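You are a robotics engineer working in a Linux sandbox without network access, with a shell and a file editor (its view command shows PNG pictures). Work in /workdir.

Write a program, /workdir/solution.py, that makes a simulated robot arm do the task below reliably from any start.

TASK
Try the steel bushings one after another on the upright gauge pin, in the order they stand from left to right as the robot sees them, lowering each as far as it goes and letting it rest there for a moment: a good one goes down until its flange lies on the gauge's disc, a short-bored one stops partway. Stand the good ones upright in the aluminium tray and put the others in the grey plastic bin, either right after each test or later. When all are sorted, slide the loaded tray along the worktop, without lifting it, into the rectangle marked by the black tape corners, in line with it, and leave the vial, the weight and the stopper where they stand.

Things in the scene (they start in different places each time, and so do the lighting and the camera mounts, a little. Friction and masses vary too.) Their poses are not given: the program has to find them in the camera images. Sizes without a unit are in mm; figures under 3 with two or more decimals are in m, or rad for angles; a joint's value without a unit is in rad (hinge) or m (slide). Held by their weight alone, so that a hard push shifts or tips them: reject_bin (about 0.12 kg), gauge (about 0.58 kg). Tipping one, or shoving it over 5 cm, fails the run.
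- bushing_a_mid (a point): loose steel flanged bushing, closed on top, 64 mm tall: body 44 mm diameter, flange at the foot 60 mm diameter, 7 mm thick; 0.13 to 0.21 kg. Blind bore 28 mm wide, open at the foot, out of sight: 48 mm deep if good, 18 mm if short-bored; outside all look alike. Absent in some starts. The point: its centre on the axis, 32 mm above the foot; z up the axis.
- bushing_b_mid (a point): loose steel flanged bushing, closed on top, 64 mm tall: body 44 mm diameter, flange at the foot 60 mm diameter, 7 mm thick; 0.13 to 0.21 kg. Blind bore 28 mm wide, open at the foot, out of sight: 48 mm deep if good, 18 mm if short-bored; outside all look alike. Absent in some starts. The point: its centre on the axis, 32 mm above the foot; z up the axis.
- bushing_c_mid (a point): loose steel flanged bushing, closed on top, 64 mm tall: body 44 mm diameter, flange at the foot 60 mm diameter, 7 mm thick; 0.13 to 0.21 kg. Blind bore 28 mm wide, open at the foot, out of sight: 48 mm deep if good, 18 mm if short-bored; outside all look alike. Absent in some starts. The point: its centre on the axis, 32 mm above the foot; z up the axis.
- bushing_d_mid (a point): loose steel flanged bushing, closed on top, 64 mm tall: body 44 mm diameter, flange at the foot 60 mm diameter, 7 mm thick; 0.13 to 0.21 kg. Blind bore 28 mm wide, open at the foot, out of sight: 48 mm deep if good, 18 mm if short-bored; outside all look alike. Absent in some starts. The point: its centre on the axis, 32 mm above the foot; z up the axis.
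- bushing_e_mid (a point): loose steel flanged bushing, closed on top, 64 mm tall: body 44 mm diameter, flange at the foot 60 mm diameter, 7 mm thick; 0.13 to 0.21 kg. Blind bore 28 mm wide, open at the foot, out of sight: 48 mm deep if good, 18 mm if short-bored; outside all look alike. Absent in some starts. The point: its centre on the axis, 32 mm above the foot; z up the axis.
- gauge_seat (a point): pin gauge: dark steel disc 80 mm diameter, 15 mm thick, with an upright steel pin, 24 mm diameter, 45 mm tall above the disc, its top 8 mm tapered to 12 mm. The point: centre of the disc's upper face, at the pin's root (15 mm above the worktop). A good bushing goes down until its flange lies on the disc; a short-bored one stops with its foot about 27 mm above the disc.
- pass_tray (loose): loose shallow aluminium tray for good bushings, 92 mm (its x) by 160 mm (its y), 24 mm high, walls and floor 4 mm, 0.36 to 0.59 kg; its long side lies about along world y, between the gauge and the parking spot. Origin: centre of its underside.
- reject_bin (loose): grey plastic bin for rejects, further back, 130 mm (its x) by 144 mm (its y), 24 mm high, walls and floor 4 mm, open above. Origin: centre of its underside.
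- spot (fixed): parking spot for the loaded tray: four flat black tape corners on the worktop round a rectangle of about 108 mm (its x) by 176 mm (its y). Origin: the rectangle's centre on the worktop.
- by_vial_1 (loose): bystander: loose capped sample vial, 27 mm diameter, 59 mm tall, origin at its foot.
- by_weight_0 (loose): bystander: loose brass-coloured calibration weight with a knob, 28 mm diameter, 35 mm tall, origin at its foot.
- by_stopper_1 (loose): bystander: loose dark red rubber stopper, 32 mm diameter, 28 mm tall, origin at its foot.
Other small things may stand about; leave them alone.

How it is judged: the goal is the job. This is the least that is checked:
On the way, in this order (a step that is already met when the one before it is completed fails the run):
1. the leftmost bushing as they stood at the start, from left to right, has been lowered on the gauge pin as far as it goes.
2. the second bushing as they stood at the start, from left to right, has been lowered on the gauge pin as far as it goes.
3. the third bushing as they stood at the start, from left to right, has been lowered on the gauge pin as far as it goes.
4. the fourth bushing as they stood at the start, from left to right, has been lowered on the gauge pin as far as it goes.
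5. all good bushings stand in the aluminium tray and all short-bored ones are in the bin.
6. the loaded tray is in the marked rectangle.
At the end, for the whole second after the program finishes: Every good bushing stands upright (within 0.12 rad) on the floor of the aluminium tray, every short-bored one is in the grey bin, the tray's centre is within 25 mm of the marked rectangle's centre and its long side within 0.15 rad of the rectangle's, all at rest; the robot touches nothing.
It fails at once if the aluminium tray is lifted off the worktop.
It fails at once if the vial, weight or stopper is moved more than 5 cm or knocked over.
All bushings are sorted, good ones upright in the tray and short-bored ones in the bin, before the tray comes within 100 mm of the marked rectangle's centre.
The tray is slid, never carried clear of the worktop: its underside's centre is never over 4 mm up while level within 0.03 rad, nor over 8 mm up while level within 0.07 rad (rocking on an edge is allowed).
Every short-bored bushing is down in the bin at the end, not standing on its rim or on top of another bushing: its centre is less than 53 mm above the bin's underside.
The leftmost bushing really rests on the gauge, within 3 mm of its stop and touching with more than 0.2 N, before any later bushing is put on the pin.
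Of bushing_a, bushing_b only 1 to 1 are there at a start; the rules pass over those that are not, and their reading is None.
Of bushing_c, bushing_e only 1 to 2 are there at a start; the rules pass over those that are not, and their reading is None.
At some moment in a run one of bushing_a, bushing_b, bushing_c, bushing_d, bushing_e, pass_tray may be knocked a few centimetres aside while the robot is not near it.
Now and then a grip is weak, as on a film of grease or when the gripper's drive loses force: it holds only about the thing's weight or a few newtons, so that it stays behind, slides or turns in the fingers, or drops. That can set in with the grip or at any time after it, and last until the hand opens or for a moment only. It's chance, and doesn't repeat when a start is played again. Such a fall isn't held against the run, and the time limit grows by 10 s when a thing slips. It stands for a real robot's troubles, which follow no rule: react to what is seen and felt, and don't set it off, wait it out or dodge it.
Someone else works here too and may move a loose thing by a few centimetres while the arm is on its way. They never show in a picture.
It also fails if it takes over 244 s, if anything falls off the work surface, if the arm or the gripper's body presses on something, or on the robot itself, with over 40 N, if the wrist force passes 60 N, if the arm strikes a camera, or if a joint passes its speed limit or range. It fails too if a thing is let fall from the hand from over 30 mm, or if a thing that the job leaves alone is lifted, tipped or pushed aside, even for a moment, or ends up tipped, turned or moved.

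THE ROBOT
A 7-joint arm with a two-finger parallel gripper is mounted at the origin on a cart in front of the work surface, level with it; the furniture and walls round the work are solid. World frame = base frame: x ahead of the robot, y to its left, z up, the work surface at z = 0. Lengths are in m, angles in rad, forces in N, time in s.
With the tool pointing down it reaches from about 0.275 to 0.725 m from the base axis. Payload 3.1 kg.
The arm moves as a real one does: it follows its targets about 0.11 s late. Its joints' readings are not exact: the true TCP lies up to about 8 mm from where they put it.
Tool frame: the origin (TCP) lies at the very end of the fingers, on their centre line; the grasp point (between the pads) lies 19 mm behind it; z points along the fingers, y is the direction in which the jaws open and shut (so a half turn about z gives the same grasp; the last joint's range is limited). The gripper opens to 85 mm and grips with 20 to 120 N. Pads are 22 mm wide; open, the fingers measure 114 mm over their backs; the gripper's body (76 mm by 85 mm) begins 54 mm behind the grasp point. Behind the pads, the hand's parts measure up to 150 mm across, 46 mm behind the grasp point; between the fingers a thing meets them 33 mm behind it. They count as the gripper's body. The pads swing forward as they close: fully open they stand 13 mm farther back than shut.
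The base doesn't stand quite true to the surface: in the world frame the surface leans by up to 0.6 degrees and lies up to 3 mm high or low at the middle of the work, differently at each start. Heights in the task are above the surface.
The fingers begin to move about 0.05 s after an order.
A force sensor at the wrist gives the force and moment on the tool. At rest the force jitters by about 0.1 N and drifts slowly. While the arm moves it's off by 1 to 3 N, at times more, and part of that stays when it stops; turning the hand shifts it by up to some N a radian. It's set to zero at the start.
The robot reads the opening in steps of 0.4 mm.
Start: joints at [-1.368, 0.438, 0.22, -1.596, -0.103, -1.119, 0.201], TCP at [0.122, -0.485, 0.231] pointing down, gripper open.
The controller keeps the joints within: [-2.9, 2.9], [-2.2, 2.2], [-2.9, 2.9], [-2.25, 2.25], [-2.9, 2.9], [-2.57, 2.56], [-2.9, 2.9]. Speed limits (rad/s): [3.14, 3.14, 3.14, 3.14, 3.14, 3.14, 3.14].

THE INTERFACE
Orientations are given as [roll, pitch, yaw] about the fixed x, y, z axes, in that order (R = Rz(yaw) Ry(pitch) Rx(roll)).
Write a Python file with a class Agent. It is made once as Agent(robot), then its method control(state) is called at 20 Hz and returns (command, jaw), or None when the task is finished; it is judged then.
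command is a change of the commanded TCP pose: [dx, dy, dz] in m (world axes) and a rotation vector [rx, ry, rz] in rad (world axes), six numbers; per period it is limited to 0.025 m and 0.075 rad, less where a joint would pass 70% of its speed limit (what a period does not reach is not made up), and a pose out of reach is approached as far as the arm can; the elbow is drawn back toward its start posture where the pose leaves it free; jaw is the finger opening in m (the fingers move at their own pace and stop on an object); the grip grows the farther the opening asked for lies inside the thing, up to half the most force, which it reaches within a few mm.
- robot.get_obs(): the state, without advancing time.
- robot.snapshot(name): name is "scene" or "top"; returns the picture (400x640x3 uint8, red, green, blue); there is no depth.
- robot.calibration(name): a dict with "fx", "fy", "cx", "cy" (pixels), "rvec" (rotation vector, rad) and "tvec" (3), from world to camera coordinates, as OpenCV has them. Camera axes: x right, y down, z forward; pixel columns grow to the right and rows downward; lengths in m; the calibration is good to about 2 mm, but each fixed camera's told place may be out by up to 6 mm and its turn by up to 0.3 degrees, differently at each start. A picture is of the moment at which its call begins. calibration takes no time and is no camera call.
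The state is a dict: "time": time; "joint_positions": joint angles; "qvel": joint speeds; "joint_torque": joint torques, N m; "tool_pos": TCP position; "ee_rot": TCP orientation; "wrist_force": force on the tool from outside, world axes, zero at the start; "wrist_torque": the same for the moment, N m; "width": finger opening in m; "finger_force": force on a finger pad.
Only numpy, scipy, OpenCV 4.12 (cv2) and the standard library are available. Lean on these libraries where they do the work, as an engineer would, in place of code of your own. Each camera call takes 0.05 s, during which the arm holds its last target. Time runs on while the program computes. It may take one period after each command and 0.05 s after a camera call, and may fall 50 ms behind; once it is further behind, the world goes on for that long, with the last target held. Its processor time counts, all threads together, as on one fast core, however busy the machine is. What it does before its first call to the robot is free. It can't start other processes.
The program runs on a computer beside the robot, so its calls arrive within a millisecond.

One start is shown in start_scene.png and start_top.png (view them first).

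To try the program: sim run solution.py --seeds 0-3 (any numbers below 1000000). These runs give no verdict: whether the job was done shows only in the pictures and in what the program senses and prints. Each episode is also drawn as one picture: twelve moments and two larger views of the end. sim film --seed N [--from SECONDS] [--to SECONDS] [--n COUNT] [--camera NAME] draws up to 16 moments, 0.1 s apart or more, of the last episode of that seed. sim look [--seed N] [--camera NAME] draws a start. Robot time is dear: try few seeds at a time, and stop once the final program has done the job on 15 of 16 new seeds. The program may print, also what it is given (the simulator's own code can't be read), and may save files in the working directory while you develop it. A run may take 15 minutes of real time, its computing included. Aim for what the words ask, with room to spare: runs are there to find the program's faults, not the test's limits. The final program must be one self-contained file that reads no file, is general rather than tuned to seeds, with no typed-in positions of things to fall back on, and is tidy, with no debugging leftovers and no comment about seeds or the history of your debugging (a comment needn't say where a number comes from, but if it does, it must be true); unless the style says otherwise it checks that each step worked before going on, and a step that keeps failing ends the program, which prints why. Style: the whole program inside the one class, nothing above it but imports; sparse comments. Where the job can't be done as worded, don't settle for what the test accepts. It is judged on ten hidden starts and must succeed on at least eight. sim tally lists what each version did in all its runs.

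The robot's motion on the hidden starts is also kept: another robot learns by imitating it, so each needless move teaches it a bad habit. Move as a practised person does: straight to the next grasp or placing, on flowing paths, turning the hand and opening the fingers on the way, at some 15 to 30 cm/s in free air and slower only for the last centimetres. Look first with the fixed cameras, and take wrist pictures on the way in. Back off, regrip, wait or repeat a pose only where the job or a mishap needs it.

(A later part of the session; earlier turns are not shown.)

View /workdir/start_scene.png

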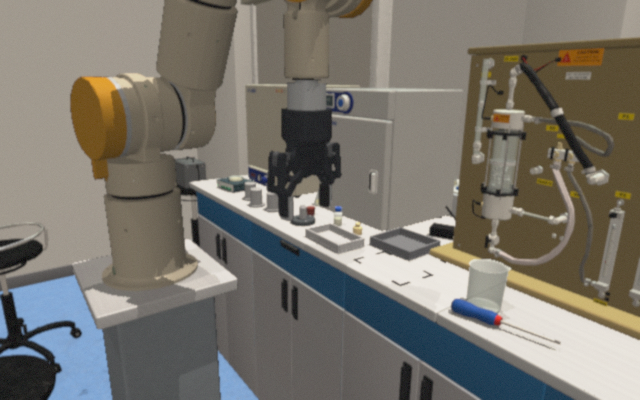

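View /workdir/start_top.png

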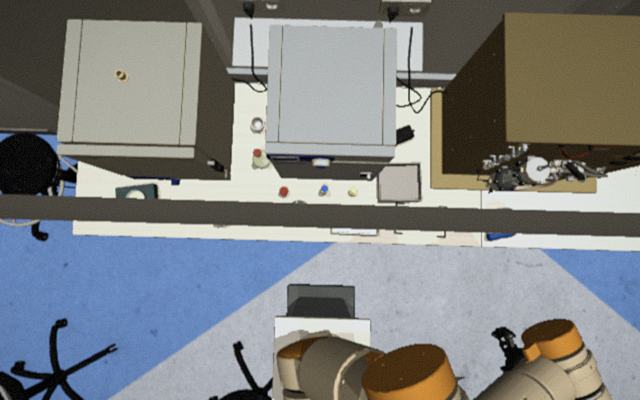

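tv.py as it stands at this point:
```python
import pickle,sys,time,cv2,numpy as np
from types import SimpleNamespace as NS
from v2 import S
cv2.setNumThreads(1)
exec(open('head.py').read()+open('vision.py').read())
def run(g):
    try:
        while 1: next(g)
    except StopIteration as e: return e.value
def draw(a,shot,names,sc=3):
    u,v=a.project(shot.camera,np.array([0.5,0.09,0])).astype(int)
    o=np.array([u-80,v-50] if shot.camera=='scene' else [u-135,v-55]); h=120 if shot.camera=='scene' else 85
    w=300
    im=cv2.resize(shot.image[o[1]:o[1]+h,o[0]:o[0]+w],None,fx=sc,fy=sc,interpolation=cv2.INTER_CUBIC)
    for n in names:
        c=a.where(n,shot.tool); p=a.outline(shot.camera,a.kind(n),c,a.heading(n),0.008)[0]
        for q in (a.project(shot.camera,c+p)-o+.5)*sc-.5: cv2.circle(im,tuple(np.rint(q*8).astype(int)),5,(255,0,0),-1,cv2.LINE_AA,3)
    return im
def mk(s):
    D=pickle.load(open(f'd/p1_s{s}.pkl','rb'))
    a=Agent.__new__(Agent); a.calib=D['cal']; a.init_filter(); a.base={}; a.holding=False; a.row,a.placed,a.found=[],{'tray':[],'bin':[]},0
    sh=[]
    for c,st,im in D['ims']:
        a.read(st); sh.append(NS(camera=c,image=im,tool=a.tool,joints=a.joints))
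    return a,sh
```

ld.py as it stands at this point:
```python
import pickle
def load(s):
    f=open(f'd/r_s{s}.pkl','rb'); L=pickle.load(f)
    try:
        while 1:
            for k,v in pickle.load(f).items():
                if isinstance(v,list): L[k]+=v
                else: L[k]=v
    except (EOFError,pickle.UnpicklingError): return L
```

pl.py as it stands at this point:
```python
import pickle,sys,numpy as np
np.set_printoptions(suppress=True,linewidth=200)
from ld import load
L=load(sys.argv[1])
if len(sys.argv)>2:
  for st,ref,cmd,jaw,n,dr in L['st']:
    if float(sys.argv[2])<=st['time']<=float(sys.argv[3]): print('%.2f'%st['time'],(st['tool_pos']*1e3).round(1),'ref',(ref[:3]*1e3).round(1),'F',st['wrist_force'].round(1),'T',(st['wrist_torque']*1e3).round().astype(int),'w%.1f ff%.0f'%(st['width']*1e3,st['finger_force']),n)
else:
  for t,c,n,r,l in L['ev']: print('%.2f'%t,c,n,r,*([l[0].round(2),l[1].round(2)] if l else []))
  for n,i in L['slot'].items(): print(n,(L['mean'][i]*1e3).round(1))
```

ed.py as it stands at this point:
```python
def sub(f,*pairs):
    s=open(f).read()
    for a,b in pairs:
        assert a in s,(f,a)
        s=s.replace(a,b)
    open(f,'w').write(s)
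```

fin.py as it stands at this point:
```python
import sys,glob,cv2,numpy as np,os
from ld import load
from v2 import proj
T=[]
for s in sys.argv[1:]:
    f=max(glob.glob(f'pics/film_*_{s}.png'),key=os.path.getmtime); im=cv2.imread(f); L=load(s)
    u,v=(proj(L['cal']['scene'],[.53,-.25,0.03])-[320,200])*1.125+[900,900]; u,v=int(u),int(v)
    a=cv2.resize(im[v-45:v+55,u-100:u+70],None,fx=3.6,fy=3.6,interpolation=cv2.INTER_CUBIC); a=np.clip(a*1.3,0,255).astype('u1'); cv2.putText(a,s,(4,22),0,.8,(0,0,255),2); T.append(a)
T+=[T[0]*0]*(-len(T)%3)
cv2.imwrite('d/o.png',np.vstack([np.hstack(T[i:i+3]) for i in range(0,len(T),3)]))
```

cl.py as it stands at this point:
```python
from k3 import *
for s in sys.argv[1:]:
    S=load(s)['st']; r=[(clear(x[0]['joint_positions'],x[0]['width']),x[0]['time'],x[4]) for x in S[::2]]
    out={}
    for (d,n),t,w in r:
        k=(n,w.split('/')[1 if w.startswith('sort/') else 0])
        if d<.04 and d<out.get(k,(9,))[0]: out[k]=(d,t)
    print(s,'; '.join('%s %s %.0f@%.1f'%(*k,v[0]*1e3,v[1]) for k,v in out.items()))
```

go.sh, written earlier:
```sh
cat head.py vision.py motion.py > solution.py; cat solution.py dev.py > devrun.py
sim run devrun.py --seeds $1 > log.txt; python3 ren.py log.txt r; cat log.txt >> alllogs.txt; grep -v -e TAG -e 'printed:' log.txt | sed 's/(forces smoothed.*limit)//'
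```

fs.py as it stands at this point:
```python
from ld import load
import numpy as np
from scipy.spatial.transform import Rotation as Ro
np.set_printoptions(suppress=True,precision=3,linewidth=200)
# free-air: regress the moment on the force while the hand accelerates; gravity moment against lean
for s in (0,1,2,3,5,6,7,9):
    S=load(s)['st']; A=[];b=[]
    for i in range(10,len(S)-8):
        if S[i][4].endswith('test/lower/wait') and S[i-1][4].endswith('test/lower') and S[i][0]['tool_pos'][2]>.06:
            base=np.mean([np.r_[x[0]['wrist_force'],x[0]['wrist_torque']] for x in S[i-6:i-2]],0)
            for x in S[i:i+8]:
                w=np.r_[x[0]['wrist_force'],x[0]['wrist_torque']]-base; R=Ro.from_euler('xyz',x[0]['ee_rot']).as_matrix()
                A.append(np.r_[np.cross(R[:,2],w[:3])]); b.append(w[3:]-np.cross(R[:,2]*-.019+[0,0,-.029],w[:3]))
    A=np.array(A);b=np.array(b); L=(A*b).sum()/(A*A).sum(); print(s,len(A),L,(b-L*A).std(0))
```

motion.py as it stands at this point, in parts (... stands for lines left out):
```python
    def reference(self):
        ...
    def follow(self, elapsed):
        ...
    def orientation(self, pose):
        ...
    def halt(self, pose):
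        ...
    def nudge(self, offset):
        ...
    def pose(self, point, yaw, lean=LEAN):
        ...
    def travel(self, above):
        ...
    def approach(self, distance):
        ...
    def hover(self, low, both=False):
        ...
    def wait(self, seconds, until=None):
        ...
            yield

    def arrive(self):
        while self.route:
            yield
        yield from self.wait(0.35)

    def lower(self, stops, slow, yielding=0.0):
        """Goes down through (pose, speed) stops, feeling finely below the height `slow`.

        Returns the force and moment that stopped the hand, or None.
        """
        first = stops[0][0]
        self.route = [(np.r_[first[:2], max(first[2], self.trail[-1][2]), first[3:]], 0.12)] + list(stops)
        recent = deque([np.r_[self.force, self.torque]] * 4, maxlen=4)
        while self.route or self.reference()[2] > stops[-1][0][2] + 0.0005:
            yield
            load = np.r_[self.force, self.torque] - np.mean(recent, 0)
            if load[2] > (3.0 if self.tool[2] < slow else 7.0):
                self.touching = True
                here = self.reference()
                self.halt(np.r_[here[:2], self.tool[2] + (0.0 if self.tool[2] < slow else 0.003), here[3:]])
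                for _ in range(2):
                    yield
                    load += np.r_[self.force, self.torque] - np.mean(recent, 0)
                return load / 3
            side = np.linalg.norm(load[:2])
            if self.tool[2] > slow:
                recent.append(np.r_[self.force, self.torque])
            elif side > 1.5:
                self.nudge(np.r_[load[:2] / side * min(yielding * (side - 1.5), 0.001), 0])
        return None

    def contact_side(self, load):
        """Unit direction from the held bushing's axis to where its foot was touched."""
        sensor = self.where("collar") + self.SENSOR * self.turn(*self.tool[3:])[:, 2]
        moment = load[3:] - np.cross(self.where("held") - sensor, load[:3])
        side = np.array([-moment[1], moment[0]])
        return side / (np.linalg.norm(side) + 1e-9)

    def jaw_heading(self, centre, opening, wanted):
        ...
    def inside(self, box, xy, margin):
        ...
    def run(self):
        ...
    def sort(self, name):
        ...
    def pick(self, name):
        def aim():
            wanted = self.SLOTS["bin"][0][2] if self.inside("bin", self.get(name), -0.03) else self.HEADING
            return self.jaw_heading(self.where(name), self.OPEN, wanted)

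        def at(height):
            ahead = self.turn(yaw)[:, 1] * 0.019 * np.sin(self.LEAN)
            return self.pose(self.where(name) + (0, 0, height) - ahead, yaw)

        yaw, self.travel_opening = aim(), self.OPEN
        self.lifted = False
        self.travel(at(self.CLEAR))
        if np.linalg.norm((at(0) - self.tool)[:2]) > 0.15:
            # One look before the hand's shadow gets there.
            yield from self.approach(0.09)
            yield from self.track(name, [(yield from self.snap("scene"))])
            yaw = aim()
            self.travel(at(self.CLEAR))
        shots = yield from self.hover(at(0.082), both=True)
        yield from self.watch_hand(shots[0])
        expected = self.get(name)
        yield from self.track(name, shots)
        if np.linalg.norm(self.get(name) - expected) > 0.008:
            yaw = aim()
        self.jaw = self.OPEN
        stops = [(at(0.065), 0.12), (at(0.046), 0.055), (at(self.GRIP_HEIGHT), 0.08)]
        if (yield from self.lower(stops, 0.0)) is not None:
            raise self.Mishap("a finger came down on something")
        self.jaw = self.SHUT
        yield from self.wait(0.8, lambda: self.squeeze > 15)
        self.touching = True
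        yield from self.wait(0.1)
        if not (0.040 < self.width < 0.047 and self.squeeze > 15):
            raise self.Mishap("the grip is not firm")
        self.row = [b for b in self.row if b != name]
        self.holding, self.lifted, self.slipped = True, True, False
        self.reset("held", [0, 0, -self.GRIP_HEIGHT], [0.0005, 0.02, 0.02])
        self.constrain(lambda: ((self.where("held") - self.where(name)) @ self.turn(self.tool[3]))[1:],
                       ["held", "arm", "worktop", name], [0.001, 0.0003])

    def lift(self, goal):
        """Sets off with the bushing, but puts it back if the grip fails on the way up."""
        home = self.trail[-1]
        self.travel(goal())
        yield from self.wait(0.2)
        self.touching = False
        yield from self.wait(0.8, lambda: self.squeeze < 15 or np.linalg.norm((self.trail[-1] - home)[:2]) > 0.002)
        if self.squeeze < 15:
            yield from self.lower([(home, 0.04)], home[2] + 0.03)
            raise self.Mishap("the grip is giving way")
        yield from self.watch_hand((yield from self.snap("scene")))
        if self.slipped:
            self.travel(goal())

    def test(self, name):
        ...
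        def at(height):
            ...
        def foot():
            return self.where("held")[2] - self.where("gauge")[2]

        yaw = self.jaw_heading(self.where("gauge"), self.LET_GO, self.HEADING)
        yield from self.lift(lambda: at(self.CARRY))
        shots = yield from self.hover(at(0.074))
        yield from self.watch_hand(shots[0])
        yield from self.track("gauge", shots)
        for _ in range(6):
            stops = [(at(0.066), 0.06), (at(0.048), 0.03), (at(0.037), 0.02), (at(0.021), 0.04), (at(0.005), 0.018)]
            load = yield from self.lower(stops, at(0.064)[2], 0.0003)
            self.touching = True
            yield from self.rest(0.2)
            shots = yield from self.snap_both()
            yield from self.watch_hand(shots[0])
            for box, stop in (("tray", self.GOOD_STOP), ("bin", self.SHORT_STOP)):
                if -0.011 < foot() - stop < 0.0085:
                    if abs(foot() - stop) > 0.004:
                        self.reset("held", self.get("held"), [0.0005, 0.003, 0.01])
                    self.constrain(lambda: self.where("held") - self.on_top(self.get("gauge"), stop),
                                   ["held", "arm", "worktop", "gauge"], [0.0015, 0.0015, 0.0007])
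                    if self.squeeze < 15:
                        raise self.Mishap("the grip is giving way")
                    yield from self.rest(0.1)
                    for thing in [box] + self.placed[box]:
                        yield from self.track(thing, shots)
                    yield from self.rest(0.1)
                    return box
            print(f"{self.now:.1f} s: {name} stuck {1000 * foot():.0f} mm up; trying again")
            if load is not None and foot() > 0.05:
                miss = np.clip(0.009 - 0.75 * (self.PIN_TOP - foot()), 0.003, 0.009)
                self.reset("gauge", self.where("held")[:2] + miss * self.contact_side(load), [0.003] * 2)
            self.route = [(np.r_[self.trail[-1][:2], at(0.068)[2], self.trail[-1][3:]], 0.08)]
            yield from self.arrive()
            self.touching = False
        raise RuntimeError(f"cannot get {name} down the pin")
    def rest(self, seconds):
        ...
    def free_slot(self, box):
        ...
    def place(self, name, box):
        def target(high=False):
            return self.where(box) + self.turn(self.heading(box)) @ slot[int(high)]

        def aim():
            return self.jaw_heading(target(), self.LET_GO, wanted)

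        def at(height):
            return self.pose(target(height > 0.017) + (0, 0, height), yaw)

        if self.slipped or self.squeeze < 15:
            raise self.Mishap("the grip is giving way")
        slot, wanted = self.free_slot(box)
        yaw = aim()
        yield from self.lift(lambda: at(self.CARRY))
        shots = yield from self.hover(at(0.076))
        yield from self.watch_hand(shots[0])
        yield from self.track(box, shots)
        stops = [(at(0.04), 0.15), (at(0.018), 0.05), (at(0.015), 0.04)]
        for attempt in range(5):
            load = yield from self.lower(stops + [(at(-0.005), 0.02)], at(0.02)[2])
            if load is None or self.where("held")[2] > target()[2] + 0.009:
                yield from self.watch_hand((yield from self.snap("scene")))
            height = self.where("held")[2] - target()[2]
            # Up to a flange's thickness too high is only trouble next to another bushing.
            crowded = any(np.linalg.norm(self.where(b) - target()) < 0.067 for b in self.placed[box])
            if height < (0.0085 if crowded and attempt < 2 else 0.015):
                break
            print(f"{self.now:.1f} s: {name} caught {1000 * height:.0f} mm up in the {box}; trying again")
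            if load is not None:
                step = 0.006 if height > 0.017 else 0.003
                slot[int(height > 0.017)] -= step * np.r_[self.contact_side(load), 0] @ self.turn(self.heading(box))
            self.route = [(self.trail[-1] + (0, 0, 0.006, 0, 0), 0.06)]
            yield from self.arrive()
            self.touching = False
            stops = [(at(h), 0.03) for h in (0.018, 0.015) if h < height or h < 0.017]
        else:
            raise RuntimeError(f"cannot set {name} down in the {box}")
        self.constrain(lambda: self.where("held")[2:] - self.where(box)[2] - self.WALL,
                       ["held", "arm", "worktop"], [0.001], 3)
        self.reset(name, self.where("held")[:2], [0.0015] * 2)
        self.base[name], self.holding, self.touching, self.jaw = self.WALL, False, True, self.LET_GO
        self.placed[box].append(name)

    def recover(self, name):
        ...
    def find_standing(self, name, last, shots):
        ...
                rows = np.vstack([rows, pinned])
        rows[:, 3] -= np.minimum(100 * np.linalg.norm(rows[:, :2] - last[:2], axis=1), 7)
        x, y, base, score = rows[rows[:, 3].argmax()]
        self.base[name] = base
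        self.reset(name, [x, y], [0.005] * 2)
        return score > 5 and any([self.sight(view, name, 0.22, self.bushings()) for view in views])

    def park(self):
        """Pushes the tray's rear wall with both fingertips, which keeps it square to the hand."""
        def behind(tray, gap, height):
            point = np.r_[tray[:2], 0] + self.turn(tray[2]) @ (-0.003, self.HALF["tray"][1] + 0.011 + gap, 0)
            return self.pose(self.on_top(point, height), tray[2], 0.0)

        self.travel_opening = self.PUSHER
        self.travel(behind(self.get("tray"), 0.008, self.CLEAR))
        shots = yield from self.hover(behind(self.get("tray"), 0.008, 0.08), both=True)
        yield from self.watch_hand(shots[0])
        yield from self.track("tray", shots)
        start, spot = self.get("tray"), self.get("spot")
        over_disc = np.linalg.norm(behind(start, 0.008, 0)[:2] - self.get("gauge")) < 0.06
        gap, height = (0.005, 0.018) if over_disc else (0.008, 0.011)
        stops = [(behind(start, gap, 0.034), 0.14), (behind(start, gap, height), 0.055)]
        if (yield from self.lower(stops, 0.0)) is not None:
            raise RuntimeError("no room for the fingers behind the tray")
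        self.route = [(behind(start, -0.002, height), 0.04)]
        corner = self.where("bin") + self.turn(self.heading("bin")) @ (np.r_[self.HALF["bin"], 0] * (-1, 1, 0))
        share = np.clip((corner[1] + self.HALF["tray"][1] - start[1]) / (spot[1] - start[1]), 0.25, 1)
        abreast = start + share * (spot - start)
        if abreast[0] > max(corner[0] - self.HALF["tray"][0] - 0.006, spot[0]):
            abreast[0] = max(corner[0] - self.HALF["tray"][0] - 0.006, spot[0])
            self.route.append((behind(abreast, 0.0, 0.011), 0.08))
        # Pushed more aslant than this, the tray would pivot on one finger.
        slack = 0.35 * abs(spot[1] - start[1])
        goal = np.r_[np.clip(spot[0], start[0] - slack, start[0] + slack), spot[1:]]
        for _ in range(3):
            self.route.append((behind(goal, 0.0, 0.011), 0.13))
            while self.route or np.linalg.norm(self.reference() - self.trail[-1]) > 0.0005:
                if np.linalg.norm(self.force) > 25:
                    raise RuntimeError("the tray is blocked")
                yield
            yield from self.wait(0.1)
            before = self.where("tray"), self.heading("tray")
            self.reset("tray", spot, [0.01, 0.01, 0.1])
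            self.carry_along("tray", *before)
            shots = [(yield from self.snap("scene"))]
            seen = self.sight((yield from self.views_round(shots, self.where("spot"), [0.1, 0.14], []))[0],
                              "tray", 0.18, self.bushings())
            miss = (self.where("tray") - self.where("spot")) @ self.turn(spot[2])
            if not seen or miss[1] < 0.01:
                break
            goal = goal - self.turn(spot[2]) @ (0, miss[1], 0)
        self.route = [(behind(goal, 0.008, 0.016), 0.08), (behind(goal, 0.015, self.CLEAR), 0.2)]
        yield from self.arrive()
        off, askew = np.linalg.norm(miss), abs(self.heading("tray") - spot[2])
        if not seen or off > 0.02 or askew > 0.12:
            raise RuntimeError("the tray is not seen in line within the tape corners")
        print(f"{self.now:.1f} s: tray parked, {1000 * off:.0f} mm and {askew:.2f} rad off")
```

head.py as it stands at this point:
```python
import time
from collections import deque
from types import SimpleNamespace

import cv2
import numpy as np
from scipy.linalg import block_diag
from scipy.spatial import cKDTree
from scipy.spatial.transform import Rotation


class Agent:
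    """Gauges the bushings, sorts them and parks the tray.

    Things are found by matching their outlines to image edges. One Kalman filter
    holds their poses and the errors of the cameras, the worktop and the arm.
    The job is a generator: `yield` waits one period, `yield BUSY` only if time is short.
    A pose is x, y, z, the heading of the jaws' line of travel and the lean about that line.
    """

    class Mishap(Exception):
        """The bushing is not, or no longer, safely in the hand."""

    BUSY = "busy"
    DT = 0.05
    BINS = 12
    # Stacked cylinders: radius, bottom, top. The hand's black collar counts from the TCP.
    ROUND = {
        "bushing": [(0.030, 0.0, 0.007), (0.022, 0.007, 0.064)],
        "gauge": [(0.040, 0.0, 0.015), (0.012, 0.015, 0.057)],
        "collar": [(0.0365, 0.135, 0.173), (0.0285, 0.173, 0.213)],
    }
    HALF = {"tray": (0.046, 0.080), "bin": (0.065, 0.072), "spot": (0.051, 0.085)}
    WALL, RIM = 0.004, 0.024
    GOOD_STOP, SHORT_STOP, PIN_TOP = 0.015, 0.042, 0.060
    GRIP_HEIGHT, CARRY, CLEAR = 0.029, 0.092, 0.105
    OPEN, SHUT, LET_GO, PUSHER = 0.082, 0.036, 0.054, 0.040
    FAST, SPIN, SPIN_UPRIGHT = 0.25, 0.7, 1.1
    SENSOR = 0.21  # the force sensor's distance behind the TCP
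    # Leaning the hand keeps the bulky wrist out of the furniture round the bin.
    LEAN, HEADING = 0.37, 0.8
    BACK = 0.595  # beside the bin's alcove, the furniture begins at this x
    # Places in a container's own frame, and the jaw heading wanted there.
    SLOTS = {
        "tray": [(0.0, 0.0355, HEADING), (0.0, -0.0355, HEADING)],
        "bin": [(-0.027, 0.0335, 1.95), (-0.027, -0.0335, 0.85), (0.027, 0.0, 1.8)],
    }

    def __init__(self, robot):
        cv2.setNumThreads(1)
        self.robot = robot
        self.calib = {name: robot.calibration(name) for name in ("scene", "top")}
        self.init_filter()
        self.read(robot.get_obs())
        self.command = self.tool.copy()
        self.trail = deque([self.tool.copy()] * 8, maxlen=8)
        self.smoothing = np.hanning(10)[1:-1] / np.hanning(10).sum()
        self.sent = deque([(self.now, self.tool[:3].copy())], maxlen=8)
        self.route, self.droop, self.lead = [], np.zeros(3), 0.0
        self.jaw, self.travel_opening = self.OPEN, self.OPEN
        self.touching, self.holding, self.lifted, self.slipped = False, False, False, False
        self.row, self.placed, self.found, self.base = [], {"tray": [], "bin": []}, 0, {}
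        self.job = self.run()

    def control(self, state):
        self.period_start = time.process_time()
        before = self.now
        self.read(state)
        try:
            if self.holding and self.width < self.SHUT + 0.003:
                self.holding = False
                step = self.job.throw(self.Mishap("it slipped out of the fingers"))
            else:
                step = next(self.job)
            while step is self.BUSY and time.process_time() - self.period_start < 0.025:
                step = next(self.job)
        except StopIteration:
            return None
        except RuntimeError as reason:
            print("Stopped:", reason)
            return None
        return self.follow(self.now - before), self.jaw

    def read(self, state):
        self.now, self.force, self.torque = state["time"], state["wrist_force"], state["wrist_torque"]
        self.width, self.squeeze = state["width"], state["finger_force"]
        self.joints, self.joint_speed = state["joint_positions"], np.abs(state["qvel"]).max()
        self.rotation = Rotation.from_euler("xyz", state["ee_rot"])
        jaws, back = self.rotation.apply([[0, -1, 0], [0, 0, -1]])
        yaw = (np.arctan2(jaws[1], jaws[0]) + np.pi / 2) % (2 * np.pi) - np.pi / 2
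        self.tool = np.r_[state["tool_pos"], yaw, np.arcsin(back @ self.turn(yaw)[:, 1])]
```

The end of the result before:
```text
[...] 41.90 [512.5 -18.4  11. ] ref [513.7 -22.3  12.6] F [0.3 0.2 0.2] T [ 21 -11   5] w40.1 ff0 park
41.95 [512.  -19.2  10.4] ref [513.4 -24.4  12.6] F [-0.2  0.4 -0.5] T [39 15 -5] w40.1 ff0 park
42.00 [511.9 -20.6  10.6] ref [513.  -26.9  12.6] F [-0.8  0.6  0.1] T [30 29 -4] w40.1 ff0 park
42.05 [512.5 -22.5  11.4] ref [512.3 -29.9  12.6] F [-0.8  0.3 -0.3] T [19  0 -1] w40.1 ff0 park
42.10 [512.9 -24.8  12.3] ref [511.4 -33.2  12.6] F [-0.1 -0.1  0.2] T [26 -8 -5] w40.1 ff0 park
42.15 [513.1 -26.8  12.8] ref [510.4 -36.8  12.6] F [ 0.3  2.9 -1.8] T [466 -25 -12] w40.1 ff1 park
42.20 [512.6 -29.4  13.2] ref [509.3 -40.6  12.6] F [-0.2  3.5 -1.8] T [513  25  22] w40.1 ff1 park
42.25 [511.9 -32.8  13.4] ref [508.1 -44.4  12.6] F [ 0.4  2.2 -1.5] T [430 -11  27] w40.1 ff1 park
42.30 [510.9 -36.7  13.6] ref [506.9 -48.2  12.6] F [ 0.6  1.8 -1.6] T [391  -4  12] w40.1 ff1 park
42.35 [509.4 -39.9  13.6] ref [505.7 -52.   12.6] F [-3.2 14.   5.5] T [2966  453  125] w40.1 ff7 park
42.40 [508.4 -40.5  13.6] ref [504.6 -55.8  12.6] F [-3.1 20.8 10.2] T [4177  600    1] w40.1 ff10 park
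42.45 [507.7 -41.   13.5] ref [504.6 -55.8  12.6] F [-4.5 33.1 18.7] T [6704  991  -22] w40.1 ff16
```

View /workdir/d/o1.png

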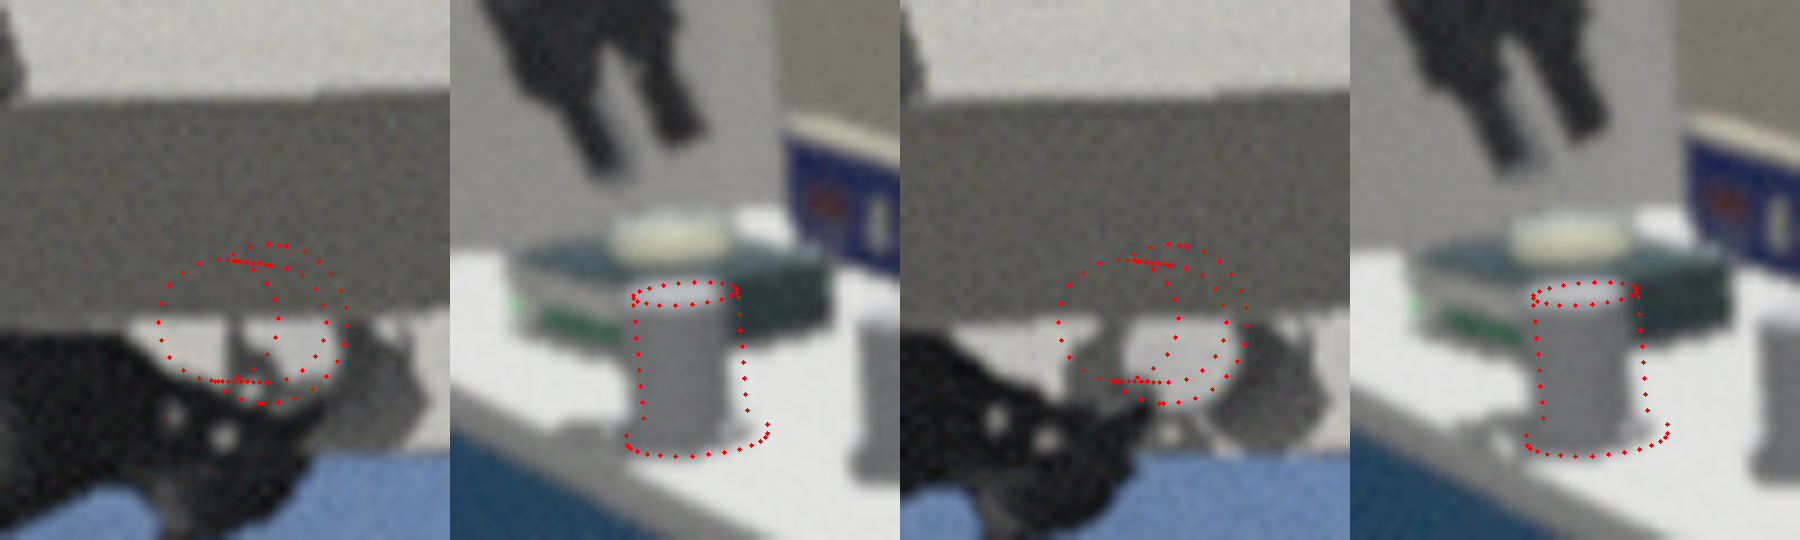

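```bash
cd /workdir; cat > ov2.py <<'E'
from tv import *
from ld import load
import glob
exec(open("solution.py").read())
np.set_printoptions(suppress=True,precision=1,linewidth=200)
def geo(a):
    P=a.where('tray')+a.turn(a.heading('tray'))@[.046,-.08,0]; C=a.where('bin')+a.turn(a.heading('bin'))@[-.065,.072,0]; D=a.where('bin')+a.turn(a.heading('bin'))@[-.065,-.072,0]
    return 'over %.0f gap %.0f  D-C %.0f  tray x %.0f spot x %.0f'%((P[0]-C[0])*1e3,(P[1]-C[1])*1e3,(D[0]-C[0])*1e3,a.get('tray')[0]*1e3,a.get('spot')[0]*1e3)
for s in [0,1,2,3,4,5,6,7,8,9,10,11,12,13,20,43,100,102]:
    L=load(s); a=Agent.__new__(Agent); a.calib=L['cal']; a.base={}
    a.mean,a.slot=L['shots'][3][2:]; g=geo(a)
    ph={round(x[0]['time'],2):x[4] for x in L['st']}
    P=[x for x in L['st'] if x[4]=='park']
    F=max([np.linalg.norm(x[0]['wrist_force'][:2]) for x in P],default=0)
    a.mean,a.slot=L['shots'][-1][2:]
    first=[e for e in L['ev'] if e[1]=='top' and e[2]=='bushing 1'][0][3]
    # gauge: sideways travel between the pin top and the stop
    out=[];S=L['st']
    for i in range(len(S)-1):
        if S[i][4].endswith('test/lower') and not S[i+1][4].endswith('test/lower'):
            j=i
            while S[j-1][4].endswith('test/lower') and S[j][0]['tool_pos'][2]<0.099: j-=1
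            out.append(((S[i][0]['tool_pos']-S[j][1][:3])[:2]*1e3).round(0))
    print(s,g,'| end',geo(a)[:18],'F %.1f'%F,'top' if first else 'BLIND',*out)
E
python3 ov2.py; python3 pl.py 100 8.3 10.3
```

```text
0 over -22 gap 10  D-C 1  tray x 489 spot x 483 | end over -23 gap -241  F 0.0 top [0. 0.] [0. 0.] [0. 0.]
1 over -19 gap -11  D-C 7  tray x 477 spot x 485 | end over -17 gap -190  F 3.2 top [-0. -0.] [-1. -0.] [ 1. -2.]
2 over -21 gap -9  D-C 5  tray x 477 spot x 484 | end over -0 gap -232   F 0.0 top [-0.  0.] [ 0. -1.] [-1. -1.] [-0. -0.]
3 over -24 gap 12  D-C 8  tray x 476 spot x 474 | end over -21 gap -208  F 3.2 top [0. 1.] [0. 0.] [-1. -2.]
4 over -25 gap 6  D-C 1  tray x 472 spot x 472 | end over -20 gap -203  F 3.3 top [0. 0.] [1. 0.] [ 0. -2.]
5 over -39 gap 15  D-C -3  tray x 475 spot x 473 | end over -31 gap -234  F 3.1 top [0. 0.] [ 0. -0.] [0. 0.] [ 0. -0.]
6 over -27 gap 15  D-C 9  tray x 470 spot x 482 | end over -25 gap -247  F 3.3 top [0. 0.] [-0.  0.] [0. 0.] [0. 0.]
7 over -30 gap 10  D-C -8  tray x 482 spot x 484 | end over -32 gap -254  F 3.2 top [0. 0.] [-1. -0.] [ 0. -2.] [0. 0.]
8 over -31 gap -17  D-C -5  tray x 475 spot x 474 | end over -27 gap -234  F 3.1 top [ 0. -0.] [-0. -0.] [-1. -1.] [ 0. -2.]
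9 over -20 gap -9  D-C 6  tray x 488 spot x 479 | end over -18 gap -261  F 2.8 top [-0. -0.] [ 0. -2.] [1. 0.]
10 over -12 gap 2  D-C 2  tray x 482 spot x 478 | end over -22 gap -251  F 3.4 top [0. 0.] [-2. -1.] [ 0. -1.]
11 over -23 gap 16  D-C 10  tray x 468 spot x 474 | end over -24 gap -254  F 2.8 top [0. 0.] [0. 0.] [-0.  0.]
12 over -33 gap -3  D-C -8  tray x 481 spot x 476 | end over -5 gap -214   F 3.1 top [ 1. -1.] [ 2. -0.] [ 2. -1.] [ 2. -1.] [2. 8.] [ 0. -1.]
13 over -38 gap -12  D-C 0  tray x 470 spot x 485 | end over -12 gap -290  F 3.1 top [-1. -1.] [ 1. -0.] [ 1. -0.] [0. 1.] [ 0. -1.] [ 1. -1.] [-2.  5.]
20 over -20 gap -22  D-C 2  tray x 481 spot x 484 | end over -14 gap -215  F 0.0 top [0. 0.] [-0.  0.] [0. 0.]
43 over -28 gap -1  D-C -2  tray x 482 spot x 486 | end over -23 gap -264  F 0.0 BLIND [-0. -0.] [-0.  1.] [-0.  0.] [-0. -0.] [ 0. -0.]
100 over -24 gap -4  D-C 3  tray x 484 spot x 472 | end over 2 gap 1  D-C  F 21.1 top [1. 0.] [ 1. -0.] [ 1. -0.]
102 over -36 gap -54  D-C -7  tray x 476 spot x 476 | end over -36 gap -54   F 0.0 BLIND
8.30 [494.4  88.3 126.7] ref [492.2  65.9 116.9] F [ 0.7 -1.3 -1.8] T [209 348 -38] w42.2 ff61 sort/test/track/search
8.40 [494.5  72.8 125.4] ref [492.4  65.6 114. ] F [ 0.2 -2.5 -2.1] T [123 396 -70] w42.2 ff61 sort/test/lower
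8.45 [495.2  70.  125.1] ref [492.7  65.5 111.2] F [ 0.3 -1.9 -0.1] T [116 307 -44] w42.2 ff61 sort/test/lower
8.50 [496.   70.1 122. ] ref [493.3  65.3 108.4] F [ 0.5  1.4 -0.7] T [434 293  51] w42.2 ff61 sort/test/lower
8.55 [495.7  67.9 117.2] ref [493.9  65.1 105.8] F [ 0.4 -0.1 -1.1] T [327 301   3] w42.2 ff61 sort/test/lower
8.60 [494.5  65.3 112.3] ref [494.6  64.8 103.2] F [-0.4 -0.6 -2.1] T [248 355 -27] w42.2 ff61 sort/test/lower
8.65 [493.8  64.2 107.8] ref [495.   64.6 100.7] F [-0.4  0.5 -2.7] T [337 364  -8] w42.2 ff61 sort/test/lower
8.70 [493.5  63.3 104. ] ref [495.3  64.5  98.4] F [ 0.8 -0.1 -2. ] T [324 327   0] w42.2 ff61 sort/test/lower
8.75 [493.1  62.8 100.8] ref [495.4  64.5  96.4] F [ 0.7 -0.4 -2.3] T [333 347  -8] w42.2 ff61 sort/test/lower
8.80 [492.7  62.3  98.1] ref [495.4  64.5  94.6] F [ 0.2 -0.2 -2.2] T [333 336  -5] w42.2 ff61 sort/test/lower
8.85 [492.5  62.1  95.9] ref [495.4  64.5  93. ] F [-0.3 -0.6 -2.3] T [322 341  -5] w42.2 ff61 sort/test/lower
8.90 [492.4  62.1  94.2] ref [495.4  64.5  91.4] F [-0.5 -0.2 -1.7] T [299 368 -23] w42.2 ff61 sort/test/lower
8.95 [492.9  62.6  92.8] ref [495.4  64.5  89.9] F [-0.3  0.  -1.1] T [322 350 -16] w42.2 ff61 sort/test/lower
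9.00 [493.7  63.4  91.8] ref [495.4  64.5  88.4] F [ 0.2 -0.3 -1.3] T [326 335  -3] w42.2 ff61 sort/test/lower
9.05 [494.6  64.2  90.9] ref [495.4  64.5  86.9] F [-0.2  0.2 -1. ] T [335 319   2] w42.2 ff61 sort/test/lower
9.10 [495.1  64.6  89.8] ref [495.4  64.5  85.4] F [-0.6  0.  -1.2] T [335 323   8] w42.2 ff61 sort/test/lower
9.15 [495.4  64.8  88.5] ref [495.4  64.5  84. ] F [-0.8  0.2 -1.2] T [391 317  15] w42.2 ff61 sort/test/lower
9.20 [495.8  65.2  87.1] ref [495.3  64.7  82.5] F [0.  1.6 0.2] T [680 241  92] w42.2 ff61 sort/test/lower
9.25 [495.9  65.4  85.7] ref [495.3  65.   81.1] F [-0.   2.3  0.4] T [689 221 110] w42.2 ff61 sort/test/lower
9.30 [495.7  65.2  84.2] ref [495.3  65.   79.8] F [ 0.2  1.2 -0.6] T [613 241  69] w42.2 ff61 sort/test/lower
9.35 [495.4  64.9  82.7] ref [495.3  65.   78.6] F [ 0.2  1.1 -0.7] T [574 263  63] w42.2 ff61 sort/test/lower
9.40 [495.1  64.7  81.1] ref [495.3  65.   77.5] F [-0.   1.  -1.4] T [566 333  57] w42.2 ff61 sort/test/lower
9.45 [495.   64.8  79.8] ref [495.3  65.   76.4] F [-0.   1.1 -0.9] T [545 314  45] w42.2 ff61 sort/test/lower
9.50 [495.   64.8  78.6] ref [495.2  65.2  75.4] F [-0.2  1.6 -1.4] T [557 331  42] w42.2 ff61 sort/test/lower
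9.55 [495.1  64.8  77.6] ref [495.2  65.2  74.4] F [ 0.2  1.1 -1.8] T [536 323  43] w42.2 ff61 sort/test/lower
9.60 [495.2  64.8  76.7] ref [495.2  65.2  73.4] F [ 0.3  0.9 -1.4] T [510 312  41] w42.2 ff61 sort/test/lower
9.65 [495.3  64.9  75.8] ref [495.2  65.2  72.4] F [-0.1  0.6 -1.3] T [445 318  36] w42.2 ff61 sort/test/lower
9.70 [495.3  64.9  74.9] ref [495.2  65.2  71.4] F [ 0.2  0.3 -1.3] T [433 326  27] w42.2 ff61 sort/test/lower
9.75 [495.3  64.9  73.9] ref [495.2  65.2  70.4] F [-0.   0.4 -1.5] T [417 335  23] w42.2 ff61 sort/test/lower
9.80 [495.3  64.9  72.9] ref [495.2  65.2  69.2] F [-0.1  0.7 -1.5] T [391 321   5] w42.2 ff61 sort/test/lower
9.85 [495.3  64.9  71.8] ref [495.2  65.2  67.8] F [-0.2  0.1 -1.6] T [370 334   7] w42.2 ff61 sort/test/lower
9.90 [495.3  65.   70.7] ref [495.2  65.2  66.2] F [-0.4  0.3 -1.6] T [345 327   2] w42.2 ff61 sort/test/lower
9.95 [495.3  65.   69.5] ref [495.2  65.2  64.4] F [-0.4  0.4 -1.1] T [321 332  -2] w42.2 ff61 sort/test/lower
10.00 [495.4  65.1  68.1] ref [495.2  65.2  62.4] F [ 0.  -0.2 -1.1] T [323 336  -6] w42.2 ff61 sort/test/lower
10.05 [495.4  65.2  66.5] ref [495.2  65.2  60.5] F [-0.5  0.1 -1.1] T [328 326  -1] w42.2 ff61 sort/test/lower
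10.10 [495.4  65.2  64.7] ref [495.2  65.2  58.5] F [-0.3  0.1 -1.5] T [324 328   4] w42.2 ff61 sort/test/lower
10.15 [495.3  65.2  62.7] ref [495.2  65.2  56.6] F [-0.3 -0.2 -1.8] T [326 334  -6] w42.2 ff61 sort/test/lower
10.20 [495.2  65.2  60.6] ref [495.2  65.2  54.8] F [-0.7  0.4 -1.7] T [326 334   8] w42.2 ff61 sort/test/lower
10.25 [495.2  65.2  58.6] ref [495.2  65.2  53.2] F [-0.2  0.1 -1.8] T [326 338   1] w42.2 ff61 sort/test/lower
10.30 [495.1  65.2  56.7] ref [495.2  65.2  51.9] F [-0.2  0.3 -2.2] T [326 333   0] w42.2 ff61 sort/test/lower
```

```bash
cd /workdir; cp motion.py motion.bak; python3 - <<'E'
from ed import sub
s=open('motion.py').read()
i=s.index('    def park(self):')
s=s[:i]+'''    def park(self):
        jammed = False
        for _ in range(5):
            if jammed or self.overlap():
                yield from self.draw_tray(self.overlap() + 0.02)
            self.travel_opening = self.PUSHER
            self.travel(self.behind(self.get("tray"), 0.008, self.CLEAR))
            shots = yield from self.hover(self.behind(self.get("tray"), 0.008, 0.08), both=True)
            yield from self.watch_hand(shots[0])
            for box in self.placed:
                yield from self.track(box, shots)
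            jammed = self.overlap() > 0 or not (yield from self.push())
            if not jammed:
                return
        raise RuntimeError("the tray's way stays blocked")

    def bin_corner(self):
        return self.where("bin") + self.turn(self.heading("bin")) @ (np.r_[self.HALF["bin"], 0] * (-1, 1, 0))

    def overlap(self):
        """How far the bin reaches into the tray's lane, if too close ahead to steer round."""
        x, y, _ = (self.bin_corner() - self.where("tray")) @ self.turn(self.heading("tray"))
        depth, ahead = self.HALF["tray"][0] + 0.003 - x, -y - self.HALF["tray"][1]
        return depth if ahead > -0.006 and depth > 0.25 * max(ahead, 0) else 0.0

    def draw_tray(self, distance):
        """Draws the tray towards the robot, with the leading bushing in it for a handle."""
        def at(x, height):
            return self.pose(centre + self.turn(yaw) @ (x, y, self.WALL + height), self.trail[-1][3])

        if not self.placed["tray"]:
            raise RuntimeError("the bin blocks the empty tray")
        print(f"{self.now:.1f} s: drawing the tray clear of the bin")
        name = min(self.placed["tray"], key=lambda b: self.get(b)[1])
        try:
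            yield from self.pick(name)
            centre, yaw = self.where("tray"), self.heading("tray")
            y = (self.where(name) - centre) @ self.turn(yaw)[:, 1] if len(self.placed["tray"]) > 1 else -0.01
            self.route = [(self.trail[-1] + (0, 0, 0.004, 0, 0), 0.05), (at(-0.005, 0.004), 0.1),
                          (at(-0.012 - distance, 0.004), 0.06)]
            yield from self.arrive()
            yield from self.lower([(at(-0.009 - distance, -0.005), 0.02)], at(0, 0.01)[2])
        except self.Mishap as reason:
            print(f"{self.now:.1f} s: trouble with {name}: {reason}")
            self.placed["tray"].remove(name)
            yield from self.recover(name)
            self.placed["tray"].append(name)
            return
        self.reset("tray", np.r_[centre[:2] - 0.9 * distance * self.turn(yaw)[:2, 0], yaw], [0.01, 0.01, 0.1])
        self.carry_along("tray", centre, yaw)
        self.release(name)
        yield from self.wait(0.5, lambda: self.width > 0.05)
        self.touching = False

    def behind(self, tray, gap, height):
        point = np.r_[tray[:2], 0] + self.turn(tray[2]) @ np.add(self.PUSH_POINT, (0, gap, 0))
        return self.pose(self.on_top(point, height), tray[2], 0.0)

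    def push(self):
        """Pushes the tray's rear wall with both fingertips, which keeps it square. False if it jams."""
        start, spot, corner = self.get("tray"), self.get("spot"), self.bin_corner()
        over_disc = np.linalg.norm(self.behind(start, 0.008, 0)[:2] - self.get("gauge")) < 0.06
        gap, height = (0.005, 0.018) if over_disc else (0.008, 0.011)
        stops = [(self.behind(start, gap, 0.034), 0.14), (self.behind(start, gap, height), 0.055)]
        if (yield from self.lower(stops, 0.0)) is not None:
            raise RuntimeError("no room for the fingers behind the tray")
        self.route = [(self.behind(start, -0.002, height), 0.04)]
        share = np.clip((corner[1] + self.HALF["tray"][1] - start[1]) / (spot[1] - start[1]), 0.25, 1)
        abreast, clear = start + share * (spot - start), max(corner[0] - self.HALF["tray"][0] - 0.006, spot[0])
        if abreast[0] > clear:
            self.route.append((self.behind(np.r_[clear, abreast[1:]], 0.0, 0.011), 0.08))
        # Pushed more aslant than this, the tray would pivot on one finger.
        slack = 0.35 * abs(spot[1] - start[1])
        goal = np.r_[np.clip(spot[0], start[0] - slack, start[0] + slack), spot[1:]]
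        for _ in range(3):
            self.route.append((self.behind(goal, 0.0, 0.011), 0.13))
            jammed = False
            while not jammed and (self.route or np.linalg.norm(self.reference() - self.trail[-1]) > 0.0005):
                yield
                jammed = np.linalg.norm(self.force[:2]) > 13
            if jammed:
                self.halt(np.r_[self.tool[0], self.tool[1] + 0.003, self.reference()[2:]])
            yield from self.wait(0.1)
            before, yaw = (self.where("tray"), self.heading("tray")), self.tool[3]
            pushed = self.where("collar") - self.turn(yaw) @ self.PUSH_POINT
            self.reset("tray", np.r_[pushed[:2], yaw], [0.01, 0.01, 0.1])
            self.carry_along("tray", *before)
            shots = [(yield from self.snap("scene"))]
            view, = yield from self.views_round(shots, self.where("tray"), [0.1, 0.14], [])
            seen = self.sight(view, "tray", 0.18, self.bushings())
            miss = (self.where("tray") - self.where("spot")) @ self.turn(spot[2])
            if jammed or not seen or miss[1] < 0.01:
                break
            goal = goal - self.turn(spot[2]) @ (0, miss[1], 0)
        here = self.trail[-1]
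        self.route = [(here + (0, 0.008, 0.005, 0, 0), 0.08), (np.r_[here[0], here[1] + 0.015, self.CLEAR, here[3:]], 0.2)]
        yield from self.arrive()
        off, askew = np.linalg.norm(miss), abs(self.heading("tray") - spot[2])
        if seen and off < 0.02 and askew < 0.12:
            print(f"{self.now:.1f} s: tray parked, {1000 * off:.0f} mm and {askew:.2f} rad off")
            return True
        if not jammed:
            raise RuntimeError("the tray is not seen in line within the tape corners")
        return False
'''
open('motion.py','w').write(s)
sub('motion.py',
('''        self.reset(name, self.where("held")[:2], [0.0015] * 2)
        self.base[name], self.holding, self.touching, self.jaw = self.WALL, False, True, self.LET_GO
        self.placed[box].append(name)
''','''        self.release(name)
        self.placed[box].append(name)

    def release(self, name):
        self.reset(name, self.where("held")[:2], [0.0015] * 2)
        self.base[name], self.holding, self.touching, self.jaw = self.WALL, False, True, self.LET_GO
'''),
('''        self.route = [(here + (0, 0.008, 0.005, 0, 0), 0.08), (np.r_[here[0], here[1] + 0.015, self.CLEAR, here[3:]], 0.2)]
''','''        self.route = [(here + (0, 0.008, 0.005, 0, 0), 0.08), (here + (0, 0.015, self.CLEAR - here[2], 0, 0), 0.2)]
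'''),
('''    def contact_side(self, load):
        """Unit direction from the held bushing's axis to where its foot was touched."""
''','''    def contact_side(self, load):
        """Unit direction from the TCP, or from a held bushing's axis, to where it was touched from below."""
'''),
('''np.cross(self.where("held") - sensor''','''np.cross(self.where("held" if self.holding else "collar") - sensor'''),
('''        stops = [(at(0.065), 0.12), (at(0.046), 0.055), (at(self.GRIP_HEIGHT), 0.08)]
        if (yield from self.lower(stops, 0.0)) is not None:
            raise self.Mishap("a finger came down on something")
''','''        for attempt in range(2):
            stops = [(at(0.065), 0.12), (at(0.046), 0.055), (at(self.GRIP_HEIGHT), 0.08)]
            load = yield from self.lower(stops, 0.0)
            if load is None:
                break
            if attempt or not 0.045 < self.where("collar")[2] - self.where(name)[2] < 0.07:
                raise self.Mishap("a finger came down on something")
            self.feel_top(name, load)
            yield from self.back_up(0.012)
'''),
('''    def lift(self, goal):
''','''    def feel_top(self, name, load):
        """A fingertip that lands on a bushing shows to which side it really stands."""
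        print(f"{self.now:.1f} s: a finger landed on {name}; moving over")
        jaws = self.turn(self.tool[3])[:2, 0]
        offset = 0.025 * np.sign(self.contact_side(load) @ jaws)
        if not self.constrain(lambda: np.r_[(self.get(name) - self.where("collar")[:2]) @ jaws - offset],
                              [name, "arm"], [0.003], 3):
            self.reset(name, self.where("collar")[:2] + offset * jaws, [0.006] * 2)

    def lift(self, goal):
'''),
('''    def lower(self, stops''','''    def back_up(self, height):
        self.route = [(self.trail[-1] + (0, 0, height, 0, 0), 0.07)]
        yield from self.arrive()
        self.touching = False

    def lower(self, stops'''),
('''            self.route = [(np.r_[self.trail[-1][:2], at(0.068)[2], self.trail[-1][3:]], 0.08)]
            yield from self.arrive()
            self.touching = False
''','''            yield from self.back_up(at(0.068)[2] - self.trail[-1][2])
'''),
('''            self.route = [(self.trail[-1] + (0, 0, 0.006, 0, 0), 0.06)]
            yield from self.arrive()
            self.touching = False
''','''            yield from self.back_up(0.006)
'''))
sub('head.py',("    FAST, SPIN,","    PUSH_POINT = (-0.003, 0.091, 0.0)  # the TCP in the tray's frame while pushing\n    FAST, SPIN,"))
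E
bash go.sh 100,102; python3 fin.py 100 102; python3 cl.py 100 102
```

View /workdir/d/o.png

```text
seed 100: ran (52.4 s)
  peaks : {'wrist_N': 22.63, 'joint_speed': 0.58}; upsets: ['pass_tray knocked at 7.1 s']
    9.4 s: bushing 1 stuck 59 mm up; trying again
    12.8 s: tray has moved by 27 mm
    12.9 s: bushing 1 is good
    24.4 s: bushing 2 is good
    34.7 s: bushing 3 is short-bored
    39.3 s: drawing the tray clear of the bin
    51.1 s: tray parked, 2 mm and 0.03 rad off
seed 102: ran (60.55 s)
  peaks : {'wrist_N': 24.78, 'joint_speed': 0.56}; upsets: ['bushing_a was moved 26 mm at 3.8 s', 'bushing_d knocked at 9.8 s']
    4.2 s: bushing 1 has moved by 26 mm
    5.5 s: a finger landed on bushing 1; moving over
    12.9 s: bushing 1 is good
    16.7 s: bushing 3 has moved by 38 mm
    24.6 s: bushing 2 is short-bored
    38.5 s: bushing 3 is good
    49.1 s: bushing 4 is short-bored
    59.2 s: tray parked, 3 mm and 0.01 rad off
seed 100 drawn, picture: /workdir/pics/film_58_100.png
seed 102 drawn, picture: /workdir/pics/film_58_102.png
2 run
100 Hhandle park 31@41.6; Wknob park 12@47.4
102 Hohandle pick 15@32.1; Hohandle test 11@34.3; Hinc place 30@28.2; Hinc snap_both 31@29.0; Hinc scan_row 28@29.1; Hinc pick 27@29.8; Hhandle pick 37@29.9; Hoven pick 23@33.0; Hoven test 37@34.0; Hhandle place 31@50.9; Hinc park 30@53.9; Hhandle park 24@54.1
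```

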